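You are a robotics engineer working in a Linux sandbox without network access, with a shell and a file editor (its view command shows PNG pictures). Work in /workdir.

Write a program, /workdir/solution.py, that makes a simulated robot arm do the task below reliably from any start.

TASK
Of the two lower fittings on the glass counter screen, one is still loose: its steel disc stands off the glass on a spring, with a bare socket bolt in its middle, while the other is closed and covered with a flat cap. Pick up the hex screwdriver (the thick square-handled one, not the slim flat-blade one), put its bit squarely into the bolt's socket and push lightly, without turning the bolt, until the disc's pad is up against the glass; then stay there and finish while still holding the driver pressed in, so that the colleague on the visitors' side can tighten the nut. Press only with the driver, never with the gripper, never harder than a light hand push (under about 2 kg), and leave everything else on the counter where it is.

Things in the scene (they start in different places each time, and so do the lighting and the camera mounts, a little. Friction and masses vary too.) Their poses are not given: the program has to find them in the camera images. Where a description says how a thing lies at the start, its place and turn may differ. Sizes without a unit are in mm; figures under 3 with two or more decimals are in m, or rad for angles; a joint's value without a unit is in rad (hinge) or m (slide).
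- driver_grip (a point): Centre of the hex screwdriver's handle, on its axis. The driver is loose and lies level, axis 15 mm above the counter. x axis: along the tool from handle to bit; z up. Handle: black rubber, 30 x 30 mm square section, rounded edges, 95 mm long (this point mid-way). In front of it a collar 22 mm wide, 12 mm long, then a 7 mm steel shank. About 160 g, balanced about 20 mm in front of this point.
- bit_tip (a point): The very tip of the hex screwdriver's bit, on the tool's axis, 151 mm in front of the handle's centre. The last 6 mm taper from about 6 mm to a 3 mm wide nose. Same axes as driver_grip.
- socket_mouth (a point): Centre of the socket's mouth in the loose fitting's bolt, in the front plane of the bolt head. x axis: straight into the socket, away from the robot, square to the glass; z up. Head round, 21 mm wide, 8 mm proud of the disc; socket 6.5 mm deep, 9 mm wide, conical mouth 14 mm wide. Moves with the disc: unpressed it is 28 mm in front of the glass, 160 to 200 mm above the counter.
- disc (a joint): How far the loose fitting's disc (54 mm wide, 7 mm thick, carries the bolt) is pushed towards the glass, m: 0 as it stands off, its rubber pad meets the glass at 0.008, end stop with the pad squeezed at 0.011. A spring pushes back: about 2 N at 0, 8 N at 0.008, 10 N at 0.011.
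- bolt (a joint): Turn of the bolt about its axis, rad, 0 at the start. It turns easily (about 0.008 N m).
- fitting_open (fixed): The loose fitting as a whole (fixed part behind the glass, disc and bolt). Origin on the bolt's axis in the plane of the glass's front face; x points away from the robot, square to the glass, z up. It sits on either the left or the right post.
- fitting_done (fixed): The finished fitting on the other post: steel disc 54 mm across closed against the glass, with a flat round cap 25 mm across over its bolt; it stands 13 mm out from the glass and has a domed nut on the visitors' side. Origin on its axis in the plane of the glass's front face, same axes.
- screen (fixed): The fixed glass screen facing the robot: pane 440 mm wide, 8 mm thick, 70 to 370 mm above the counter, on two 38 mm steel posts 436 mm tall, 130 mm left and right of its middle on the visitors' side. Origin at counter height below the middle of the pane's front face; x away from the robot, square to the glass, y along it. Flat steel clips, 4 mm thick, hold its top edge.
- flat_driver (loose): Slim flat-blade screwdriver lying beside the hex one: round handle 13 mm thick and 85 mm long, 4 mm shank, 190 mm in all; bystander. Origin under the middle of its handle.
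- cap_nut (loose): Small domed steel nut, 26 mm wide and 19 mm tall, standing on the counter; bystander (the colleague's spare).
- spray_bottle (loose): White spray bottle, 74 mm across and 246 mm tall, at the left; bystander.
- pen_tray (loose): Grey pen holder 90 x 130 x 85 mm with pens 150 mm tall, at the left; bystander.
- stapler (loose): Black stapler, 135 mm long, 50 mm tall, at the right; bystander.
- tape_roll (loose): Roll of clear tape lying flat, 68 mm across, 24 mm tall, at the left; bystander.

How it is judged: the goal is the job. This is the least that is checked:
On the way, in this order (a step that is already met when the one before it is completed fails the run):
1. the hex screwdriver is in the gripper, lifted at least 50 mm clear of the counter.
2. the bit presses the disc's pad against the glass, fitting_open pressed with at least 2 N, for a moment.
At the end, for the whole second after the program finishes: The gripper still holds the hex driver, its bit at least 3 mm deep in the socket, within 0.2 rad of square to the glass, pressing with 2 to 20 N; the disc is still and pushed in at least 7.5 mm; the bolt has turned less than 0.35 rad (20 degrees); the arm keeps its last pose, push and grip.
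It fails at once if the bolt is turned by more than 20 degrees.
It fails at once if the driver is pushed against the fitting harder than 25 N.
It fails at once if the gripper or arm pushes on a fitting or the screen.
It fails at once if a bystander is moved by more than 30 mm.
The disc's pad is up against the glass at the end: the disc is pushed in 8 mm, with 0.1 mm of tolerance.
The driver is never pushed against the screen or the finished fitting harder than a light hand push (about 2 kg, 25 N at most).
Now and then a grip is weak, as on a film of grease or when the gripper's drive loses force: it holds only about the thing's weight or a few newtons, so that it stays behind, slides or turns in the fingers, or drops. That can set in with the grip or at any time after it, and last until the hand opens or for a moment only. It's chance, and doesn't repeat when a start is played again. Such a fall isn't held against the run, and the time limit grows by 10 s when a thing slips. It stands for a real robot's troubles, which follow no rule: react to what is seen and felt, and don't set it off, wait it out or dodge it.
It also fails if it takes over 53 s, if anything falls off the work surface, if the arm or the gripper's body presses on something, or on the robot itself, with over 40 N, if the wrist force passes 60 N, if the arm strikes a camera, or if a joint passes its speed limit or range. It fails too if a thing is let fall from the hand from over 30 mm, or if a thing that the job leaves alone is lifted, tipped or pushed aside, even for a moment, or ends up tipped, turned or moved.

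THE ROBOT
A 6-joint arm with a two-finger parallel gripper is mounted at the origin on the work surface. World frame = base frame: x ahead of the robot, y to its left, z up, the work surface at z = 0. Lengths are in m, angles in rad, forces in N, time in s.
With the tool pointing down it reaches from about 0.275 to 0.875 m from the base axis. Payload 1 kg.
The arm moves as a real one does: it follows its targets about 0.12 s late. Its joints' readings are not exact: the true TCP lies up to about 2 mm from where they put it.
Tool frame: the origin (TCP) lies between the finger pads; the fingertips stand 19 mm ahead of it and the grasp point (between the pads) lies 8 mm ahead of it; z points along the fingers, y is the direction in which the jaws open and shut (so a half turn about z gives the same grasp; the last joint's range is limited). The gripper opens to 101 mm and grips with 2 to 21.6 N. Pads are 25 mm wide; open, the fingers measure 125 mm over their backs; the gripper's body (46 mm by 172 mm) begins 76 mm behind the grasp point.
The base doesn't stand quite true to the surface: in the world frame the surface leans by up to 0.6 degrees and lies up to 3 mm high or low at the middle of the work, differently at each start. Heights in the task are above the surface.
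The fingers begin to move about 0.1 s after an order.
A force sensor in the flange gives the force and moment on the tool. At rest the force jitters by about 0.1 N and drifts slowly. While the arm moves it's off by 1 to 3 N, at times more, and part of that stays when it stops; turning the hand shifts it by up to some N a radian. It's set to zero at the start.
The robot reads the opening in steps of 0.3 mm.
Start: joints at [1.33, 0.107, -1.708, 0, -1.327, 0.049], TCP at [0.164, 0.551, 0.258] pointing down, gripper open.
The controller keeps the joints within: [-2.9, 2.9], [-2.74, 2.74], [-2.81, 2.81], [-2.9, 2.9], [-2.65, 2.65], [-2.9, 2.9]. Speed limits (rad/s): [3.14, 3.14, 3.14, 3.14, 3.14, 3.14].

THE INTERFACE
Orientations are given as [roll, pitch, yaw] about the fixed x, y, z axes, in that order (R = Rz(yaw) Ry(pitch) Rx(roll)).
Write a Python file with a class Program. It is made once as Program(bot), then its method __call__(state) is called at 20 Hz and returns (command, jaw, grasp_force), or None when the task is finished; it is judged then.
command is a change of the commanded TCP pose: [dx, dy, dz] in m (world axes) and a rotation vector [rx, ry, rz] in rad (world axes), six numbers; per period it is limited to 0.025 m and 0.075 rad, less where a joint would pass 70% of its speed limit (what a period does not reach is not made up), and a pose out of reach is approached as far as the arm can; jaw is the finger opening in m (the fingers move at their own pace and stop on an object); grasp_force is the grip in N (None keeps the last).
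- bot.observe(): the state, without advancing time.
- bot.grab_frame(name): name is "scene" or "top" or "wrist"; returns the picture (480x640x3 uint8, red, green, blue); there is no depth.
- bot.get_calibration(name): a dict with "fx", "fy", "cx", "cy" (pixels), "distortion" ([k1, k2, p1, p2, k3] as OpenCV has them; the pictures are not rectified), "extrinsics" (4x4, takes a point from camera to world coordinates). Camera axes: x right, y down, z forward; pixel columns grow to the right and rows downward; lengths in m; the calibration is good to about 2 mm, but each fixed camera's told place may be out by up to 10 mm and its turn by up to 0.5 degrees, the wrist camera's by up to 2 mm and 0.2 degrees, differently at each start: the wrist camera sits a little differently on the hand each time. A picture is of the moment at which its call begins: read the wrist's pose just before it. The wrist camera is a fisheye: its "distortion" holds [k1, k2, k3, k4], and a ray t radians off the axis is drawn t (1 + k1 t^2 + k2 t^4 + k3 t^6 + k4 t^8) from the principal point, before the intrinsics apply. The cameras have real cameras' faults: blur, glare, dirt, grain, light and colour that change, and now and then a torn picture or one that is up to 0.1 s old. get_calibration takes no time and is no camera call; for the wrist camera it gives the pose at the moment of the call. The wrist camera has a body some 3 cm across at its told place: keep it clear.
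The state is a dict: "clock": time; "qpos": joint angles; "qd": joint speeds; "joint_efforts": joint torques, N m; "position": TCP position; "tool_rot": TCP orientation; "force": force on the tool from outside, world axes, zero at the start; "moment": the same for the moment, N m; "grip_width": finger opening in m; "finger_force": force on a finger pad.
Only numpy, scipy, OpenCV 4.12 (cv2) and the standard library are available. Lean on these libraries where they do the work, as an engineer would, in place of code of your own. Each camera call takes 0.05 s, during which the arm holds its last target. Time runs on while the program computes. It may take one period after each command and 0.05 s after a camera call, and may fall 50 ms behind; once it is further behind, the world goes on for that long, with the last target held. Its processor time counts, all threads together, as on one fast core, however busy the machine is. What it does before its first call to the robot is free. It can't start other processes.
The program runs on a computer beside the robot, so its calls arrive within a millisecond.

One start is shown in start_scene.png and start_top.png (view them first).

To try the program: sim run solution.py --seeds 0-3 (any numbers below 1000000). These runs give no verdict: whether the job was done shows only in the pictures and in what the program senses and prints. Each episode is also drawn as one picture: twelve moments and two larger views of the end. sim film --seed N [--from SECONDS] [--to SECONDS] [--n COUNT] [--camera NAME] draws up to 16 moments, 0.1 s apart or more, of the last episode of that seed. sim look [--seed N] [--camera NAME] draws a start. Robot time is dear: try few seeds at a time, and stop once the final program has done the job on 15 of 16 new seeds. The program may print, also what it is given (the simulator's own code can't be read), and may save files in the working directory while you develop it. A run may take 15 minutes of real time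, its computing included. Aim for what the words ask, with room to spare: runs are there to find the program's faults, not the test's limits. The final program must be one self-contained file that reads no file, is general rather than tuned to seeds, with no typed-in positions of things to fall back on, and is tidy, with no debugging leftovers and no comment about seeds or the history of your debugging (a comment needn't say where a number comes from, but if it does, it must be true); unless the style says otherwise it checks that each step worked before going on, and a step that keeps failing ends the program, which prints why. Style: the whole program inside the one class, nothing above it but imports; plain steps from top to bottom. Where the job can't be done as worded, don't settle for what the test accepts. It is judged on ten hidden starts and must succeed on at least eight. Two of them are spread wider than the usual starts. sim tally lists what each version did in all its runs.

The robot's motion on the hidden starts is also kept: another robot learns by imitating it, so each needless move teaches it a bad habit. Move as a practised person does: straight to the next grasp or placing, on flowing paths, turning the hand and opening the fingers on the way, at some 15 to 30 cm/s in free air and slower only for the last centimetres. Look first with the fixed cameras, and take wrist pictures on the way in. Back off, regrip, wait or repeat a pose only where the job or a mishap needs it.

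View /workdir/start_scene.png

View /workdir/start_top.png

```bash
cd /workdir; ls -la; sim --help; sim run --help; sim look --help; sim film --help; nproc; python3 -c "import cv2,scipy,numpy;print(cv2.__version__,scipy.__version__,numpy.__version__)"; pip list 2>/dev/null
```

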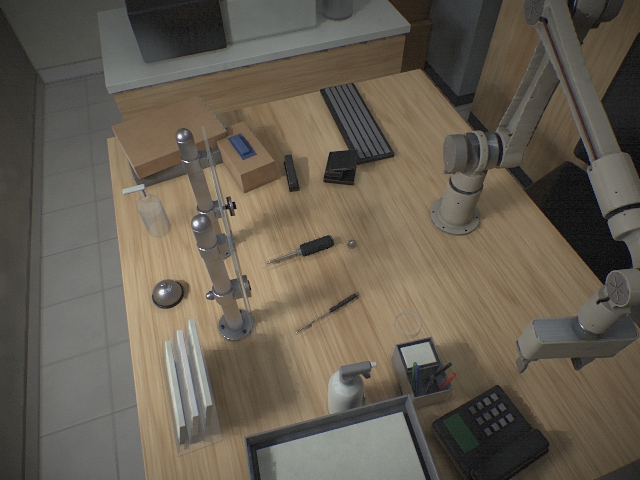

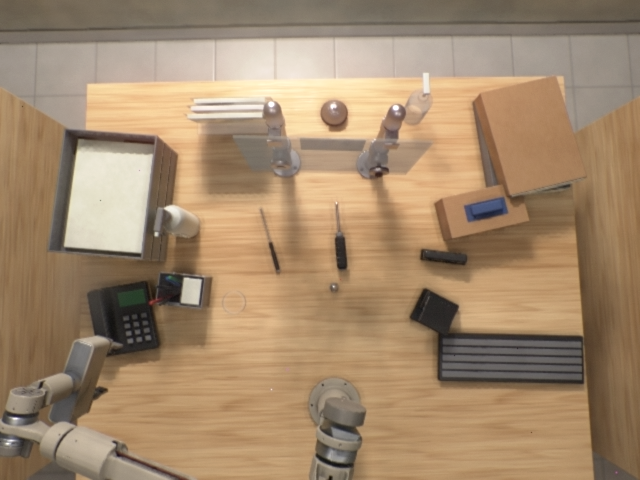

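```text
total 804
drwxr-xr-x  3 agent agent   4096 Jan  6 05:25 .
drwxr-xr-x 23 root  root    4096 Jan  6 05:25 ..
drwxr-xr-x  2 agent agent   4096 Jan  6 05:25 pics
-rw-r--r--  1 agent agent 455692 Jan  1  1970 start_scene.png
-rw-r--r--  1 agent agent 351634 Jan  1  1970 start_top.png
usage: sim [-h] {run,look,film,tally} ...

positional arguments:
  {run,look,film,tally}

options:
  -h, --help            show this help message and exit
usage: sim run [-h] [--seeds SEEDS] [--film] program

positional arguments:
  program

options:
  -h, --help     show this help message and exit
  --seeds SEEDS
  --film
usage: sim look [-h] [--seed SEED] [--camera CAMERA]

options:
  -h, --help       show this help message and exit
  --seed SEED
  --camera CAMERA
usage: sim film [-h] [--seed SEED] [--from START] [--to STOP] [--n N]
                [--camera CAMERA]

options:
  -h, --help       show this help message and exit
  --seed SEED
  --from START
  --to STOP
  --n N
  --camera CAMERA
4
4.12.0 1.16.1 2.3.5
```

```bash
cd /workdir; for s in 0 1 2 3; do sim look --seed $s; done; sim look --seed 0 --camera wrist; ls pics; sim tally
```

```text
picture: /workdir/pics/look_1.png
picture: /workdir/pics/look_2.png
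picture: /workdir/pics/look_3.png
picture: /workdir/pics/look_4.png
picture: /workdir/pics/look_5.png
look_1.png
look_2.png
look_3.png
look_4.png
look_5.png
no runs yet
```

```bash
cd /workdir; python3 -c "
import cv2,numpy as np
ims=[cv2.imread(f'pics/look_{i}.png') for i in range(1,6)]
print([i.shape for i in ims])
cv2.imwrite('pics/m.png',np.vstack([np.hstack(ims[:2]),np.hstack(ims[2:4])]))"
```

View /workdir/pics/m.png

View /workdir/pics/look_5.png

```text
[(480, 640, 3), (480, 640, 3), (480, 640, 3), (480, 640, 3), (480, 640, 3)]
```

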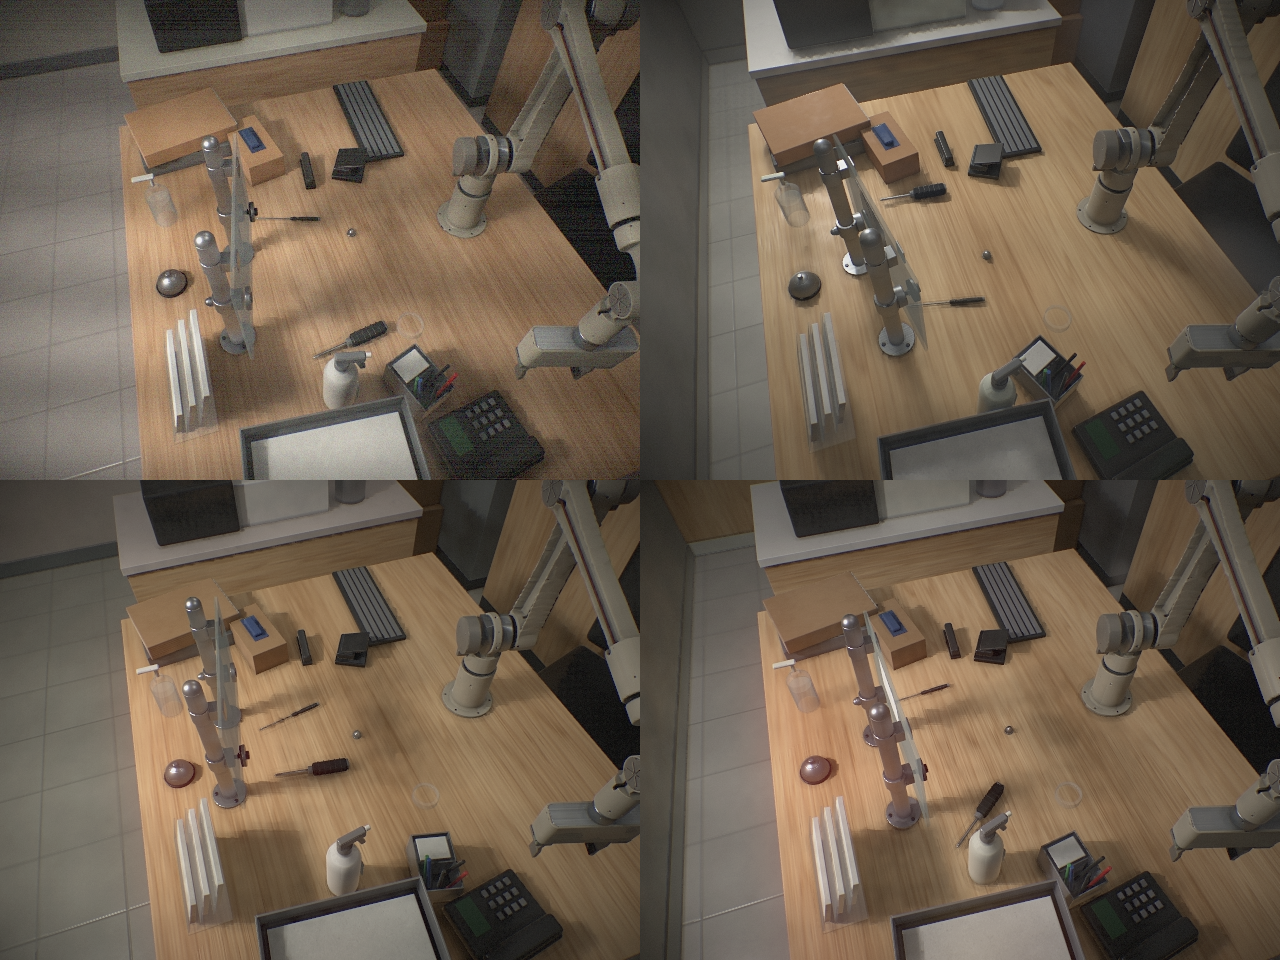

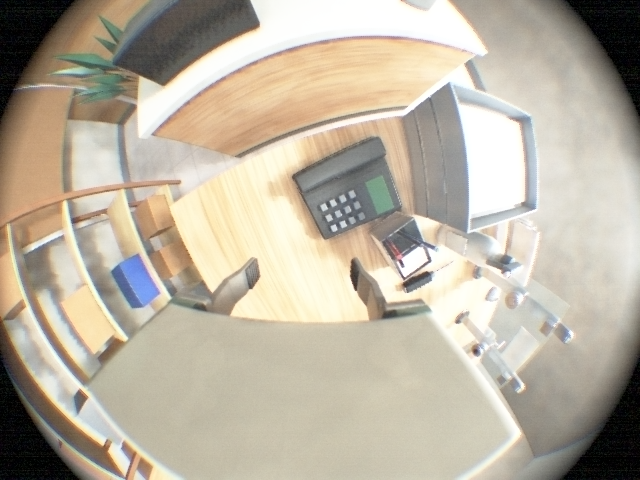

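```bash
cd /workdir; mkdir -p d; cat > cap.py <<'E'
import numpy as np, pickle, os, glob
class Program:
    def __init__(s,bot): s.bot=bot
    def __call__(s,st):
        d={'st':st}
        for n in ['top','scene','wrist']:
            d[n+'_cal']=s.bot.get_calibration(n)
            d[n]=[s.bot.grab_frame(n) for i in range(3)]
        import hashlib
        k=len(glob.glob('d/cap_*'))
        name='d/cap_%s.pkl'%hashlib.md5(d['top'][0].tobytes()).hexdigest()[:6]
        pickle.dump(d,open(name,'wb'))
        print(name)
        return None
E
time sim run cap.py --seeds 0-3; ls d; python3 -c "
import pickle,glob,numpy as np
np.set_printoptions(precision=4,suppress=True)
for f in glob.glob('d/cap*')[:2]:
  d=pickle.load(open(f,'rb'))
  for k in d:
    if k=='st' or 'cal' in k: print(k,d[k])
"
```

```text
seed 0: ran (1.75 s)
  peaks (forces smoothed over 0.04 s; joint_speed as a share of its limit): {'wrist_N': 0.36, 'joint_speed': 0.0}
  printed:
    d/cap_5cc48d.pkl
seed 1: ran (1.75 s)
  peaks (forces smoothed over 0.04 s; joint_speed as a share of its limit): {'wrist_N': 0.39, 'joint_speed': 0.0}
  printed:
    d/cap_f8b86c.pkl
seed 2: ran (1.75 s)
  peaks (forces smoothed over 0.04 s; joint_speed as a share of its limit): {'wrist_N': 0.52, 'joint_speed': 0.01}
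  printed:
    d/cap_e3aebb.pkl
seed 3: ran (1.75 s)
  peaks (forces smoothed over 0.04 s; joint_speed as a share of its limit): {'wrist_N': 0.37, 'joint_speed': 0.0}
  printed:
    d/cap_c94b5a.pkl
4 run
cap_5cc48d.pkl
cap_c94b5a.pkl
cap_e3aebb.pkl
cap_f8b86c.pkl
st {'clock': 0.0, 'qpos': array([ 1.33  ,  0.1162, -1.7075,  0.0026, -1.3271,  0.049 ]), 'qd': array([-0.0005,  0.0021, -0.0066,  0.0013, -0.0011,  0.0021]), 'joint_efforts': array([ -0.2228, -16.3982,  14.3416,  -0.6133,  -0.0233,   0.0152]), 'position': array([0.1636, 0.5511, 0.2521]), 'tool_rot': array([-3.1396,  0.0094,  1.2804]), 'force': array([0., 0., 0.]), 'moment': array([0.0078, 0.0052, 0.0029]), 'finger_force': 0.0, 'grip_width': 0.100734}
top_cal {'fx': 433.78, 'fy': 433.28, 'cx': 318.95, 'cy': 238.38, 'distortion': array([-0.0547,  0.0615,  0.0004,  0.0008, -0.0205]), 'extrinsics': array([[-0.02  , -0.9953,  0.0949,  0.3514],
       [-0.9998,  0.0204,  0.0028,  0.0398],
       [-0.0047, -0.0948, -0.9955,  1.2913],
       [ 0.    ,  0.    ,  0.    ,  1.    ]])}
scene_cal {'fx': 461.06, 'fy': 460.9133333333333, 'cx': 322.09999999999997, 'cy': 239.18666666666664, 'distortion': array([ 0.0076, -0.0499, -0.0001, -0.0005,  0.0331]), 'extrinsics': array([[-0.9508,  0.2429, -0.1924,  0.6826],
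       [ 0.3096,  0.768 , -0.5607,  0.7023],
       [ 0.0116, -0.5927, -0.8054,  1.0549],
       [ 0.    ,  0.    ,  0.    ,  1.    ]])}
wrist_cal {'fx': 152.5, 'fy': 152.2, 'cx': 320.5, 'cy': 237.15, 'distortion': array([ 0.1013, -0.0175,  0.    ,  0.    ]), 'extrinsics': array([[ 0.9581, -0.2726, -0.0878,  0.2055],
       [-0.2863, -0.9139, -0.2878,  0.6213],
       [-0.0018,  0.3009, -0.9537,  0.3806],
       [ 0.    ,  0.    ,  0.    ,  1.    ]])}
st {'clock': 0.0, 'qpos': array([ 1.3298,  0.1163, -1.7075,  0.0024, -1.3276,  0.049 ]), 'qd': array([-0.0004,  0.0027, -0.0038,  0.0037, -0.0065, -0.0015]), 'joint_efforts': array([  0.1411, -16.5686,  14.2859,  -0.5493,  -0.044 ,  -0.0024]), 'position': array([0.1637, 0.551 , 0.252 ]), 'tool_rot': array([-3.1397,  0.0099,  1.2802]), 'force': array([0., 0., 0.]), 'moment': array([-0.0062,  0.001 ,  0.0047]), 'finger_force': 0.0, 'grip_width': 0.100734}
top_cal {'fx': 433.78, 'fy': 433.28, 'cx': 318.95, 'cy': 238.38, 'distortion': array([-0.0547,  0.0615,  0.0004,  0.0008, -0.0205]), 'extrinsics': array([[ 0.0236, -0.9967,  0.0781,  0.3553],
       [-0.9997, -0.0228,  0.0107,  0.0338],
       [-0.0089, -0.0784, -0.9969,  1.297 ],
       [ 0.    ,  0.    ,  0.    ,  1.    ]])}
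scene_cal {'fx': 461.06, 'fy': 460.9133333333333, 'cx': 322.09999999999997, 'cy': 239.18666666666664, 'distortion': array([ 0.0076, -0.0499, -0.0001, -0.0005,  0.0331]), 'extrinsics': array([[-0.9508,  0.2567, -0.1732,  0.6771],
       [ 0.3093,  0.7605, -0.571 ,  0.7136],
       [-0.0149, -0.5965, -0.8025,  1.0845],
       [ 0.    ,  0.    ,  0.    ,  1.    ]])}
wrist_cal {'fx': 152.5, 'fy': 152.2, 'cx': 320.5, 'cy': 237.15, 'distortion': array([ 0.1013, -0.0175,  0.    ,  0.    ]), 'extrinsics': array([[ 0.9581, -0.2727, -0.0878,  0.2056],
       [-0.2865, -0.9137, -0.2883,  0.6211],
       [-0.0016,  0.3014, -0.9535,  0.3805],
       [ 0.    ,  0.    ,  0.    ,  1.    ]])}

real	0m7.869s
user	0m0.030s
sys	0m0.007s
```

```bash
cd /workdir; sim run cap.py --seeds 4-15 | grep -E "d/cap" | tr -d ' ' > l.txt; i=0; for f in 5cc48d f8b86c e3aebb c94b5a; do mv d/cap_$f.pkl d/s$i.pkl; i=$((i+1)); done; for f in $(cat l.txt); do mv $f d/s$i.pkl; i=$((i+1)); done; python3 -c "
import pickle,numpy as np,cv2
from scipy.spatial.transform import Rotation as R
np.set_printoptions(precision=4,suppress=True)
D=[pickle.load(open(f'd/s{i}.pkl','rb')) for i in range(16)]
t=[d['top'][0][60:340,150:510,::-1] for d in D]
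cv2.imwrite('pics/m.png',np.vstack([np.hstack(t[i:i+4]) for i in range(0,16,4)]))
t=[d['scene'][0][100:400,110:470,::-1] for d in D]
cv2.imwrite('pics/m2.png',np.vstack([np.hstack(t[i:i+4]) for i in range(0,16,4)]))
for d in D[:3]:
  T=np.eye(4);T[:3,:3]=R.from_euler('xyz',d['st']['tool_rot']).as_matrix();T[:3,3]=d['st']['position']
  print(np.linalg.inv(T)@d['wrist_cal']['extrinsics'])
"
```

View /workdir/pics/m.png

View /workdir/pics/m2.png

```text
[[-0.     -0.9564 -0.2922  0.0779]
 [ 1.     -0.0001  0.0003  0.0198]
 [-0.0003 -0.2922  0.9564 -0.1294]
 [ 0.      0.      0.      1.    ]]
[[ 0.     -0.9564 -0.2919  0.078 ]
 [ 1.     -0.      0.0002  0.0198]
 [-0.0002 -0.2919  0.9564 -0.1293]
 [ 0.      0.      0.      1.    ]]
[[-0.0001 -0.9562 -0.2928  0.0778]
 [ 1.     -0.0001  0.0002  0.0198]
 [-0.0002 -0.2928  0.9562 -0.1289]
 [ 0.      0.      0.      1.    ]]
```

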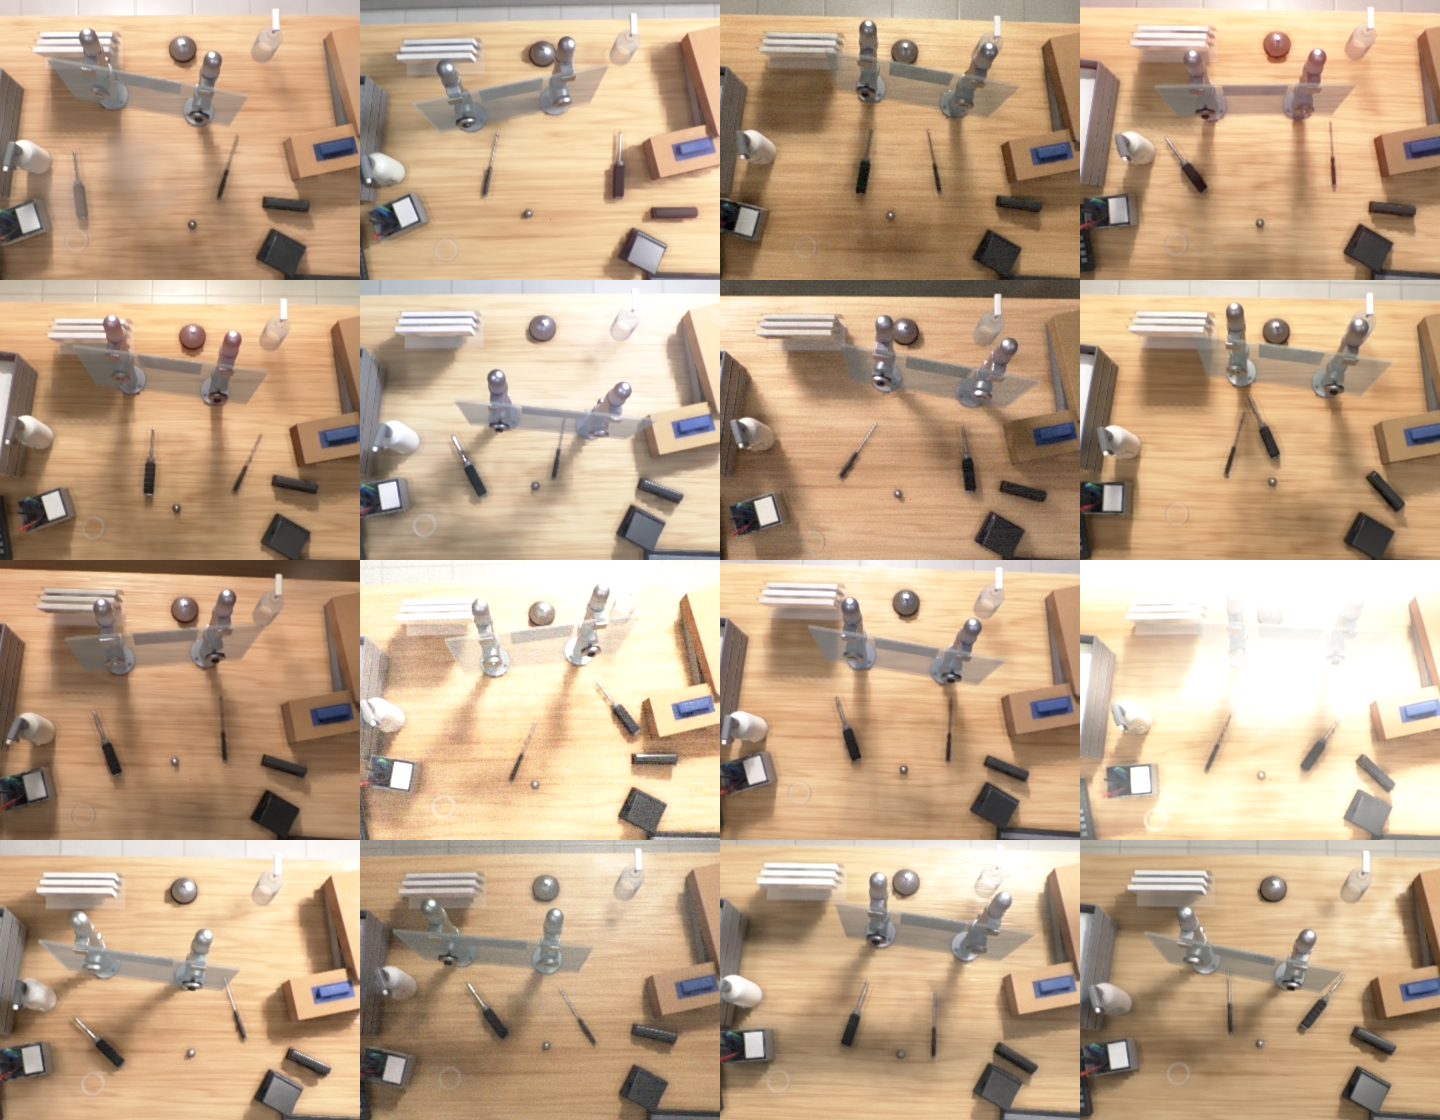

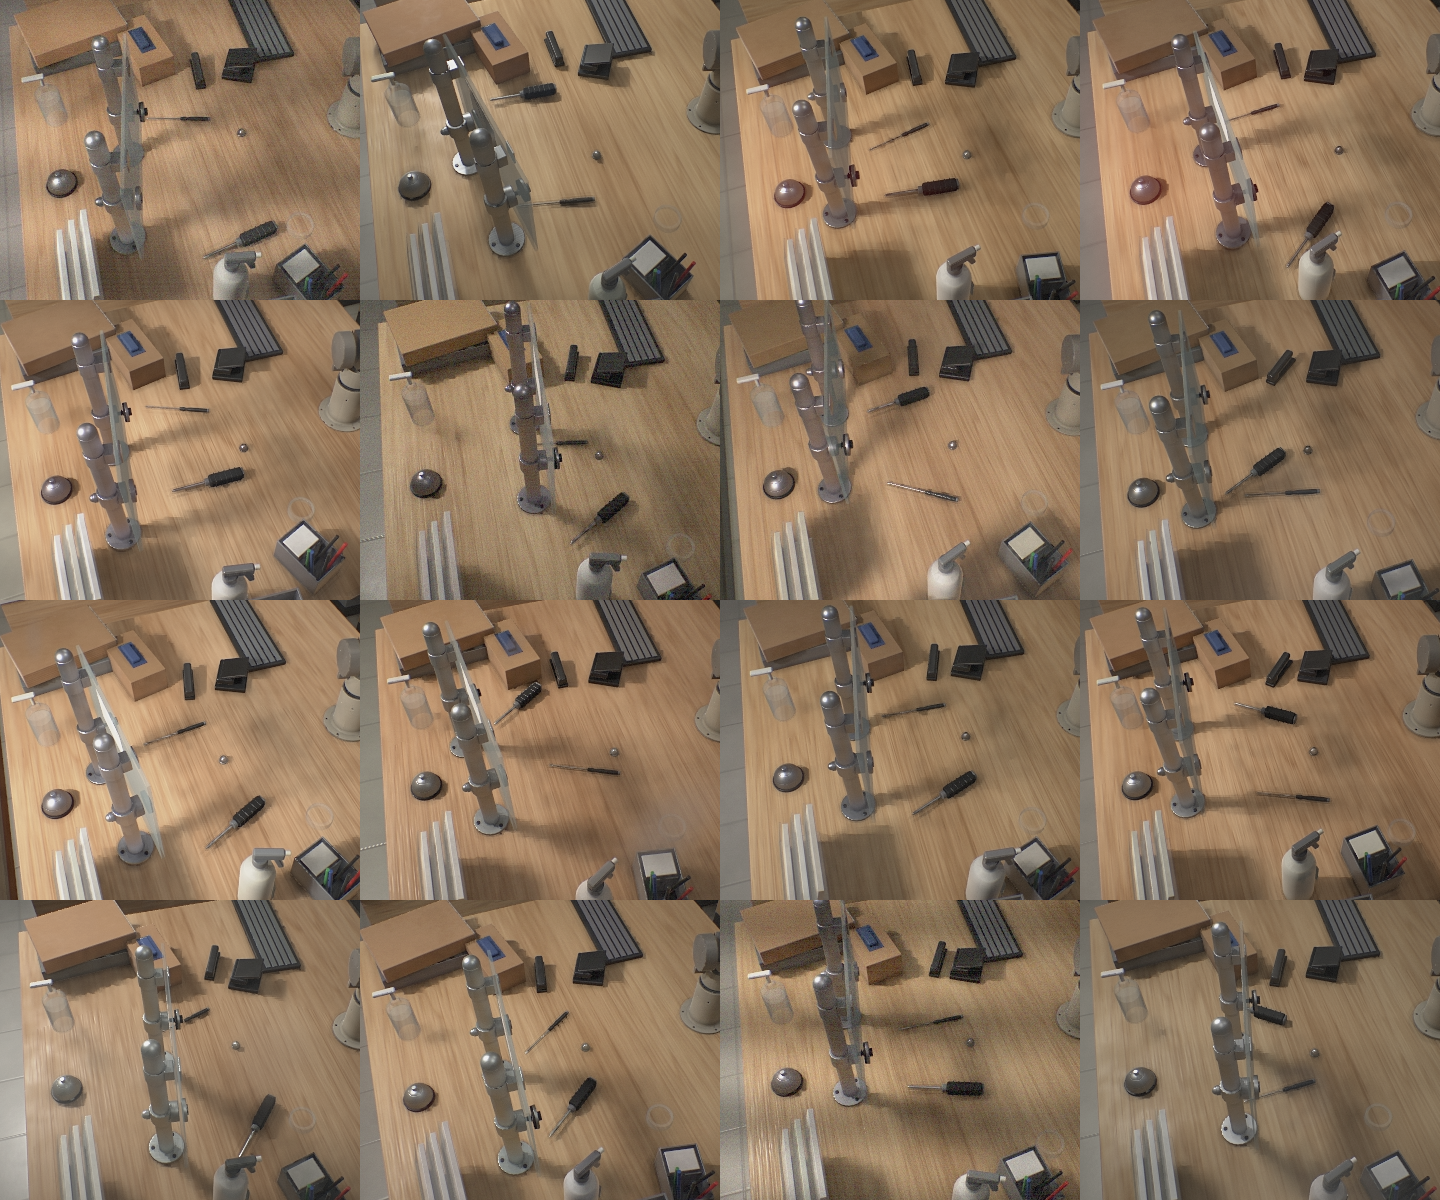

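```bash
cd /workdir; python3 -c "
import pickle,numpy as np,cv2
D=[pickle.load(open(f'd/s{i}.pkl','rb')) for i in range(16)]
z=lambda a,k:cv2.resize(a,None,fx=k,fy=k,interpolation=cv2.INTER_CUBIC)
t=[z(np.mean(D[i]['top'],0).astype('u1')[70:220,180:450,::-1],3) for i in (0,1,3,9,11,13)]
cv2.imwrite('pics/m.png',np.vstack([np.hstack(t[i:i+2]) for i in range(0,6,2)]))
t=[z(np.mean(D[i]['scene'],0).astype('u1')[110:370,160:320,::-1],3) for i in (0,1,3,9,11,13)]
cv2.imwrite('pics/m2.png',np.vstack([np.hstack(t[i:i+3]) for i in range(0,6,3)]))
"
```

View /workdir/pics/m.png

View /workdir/pics/m2.png

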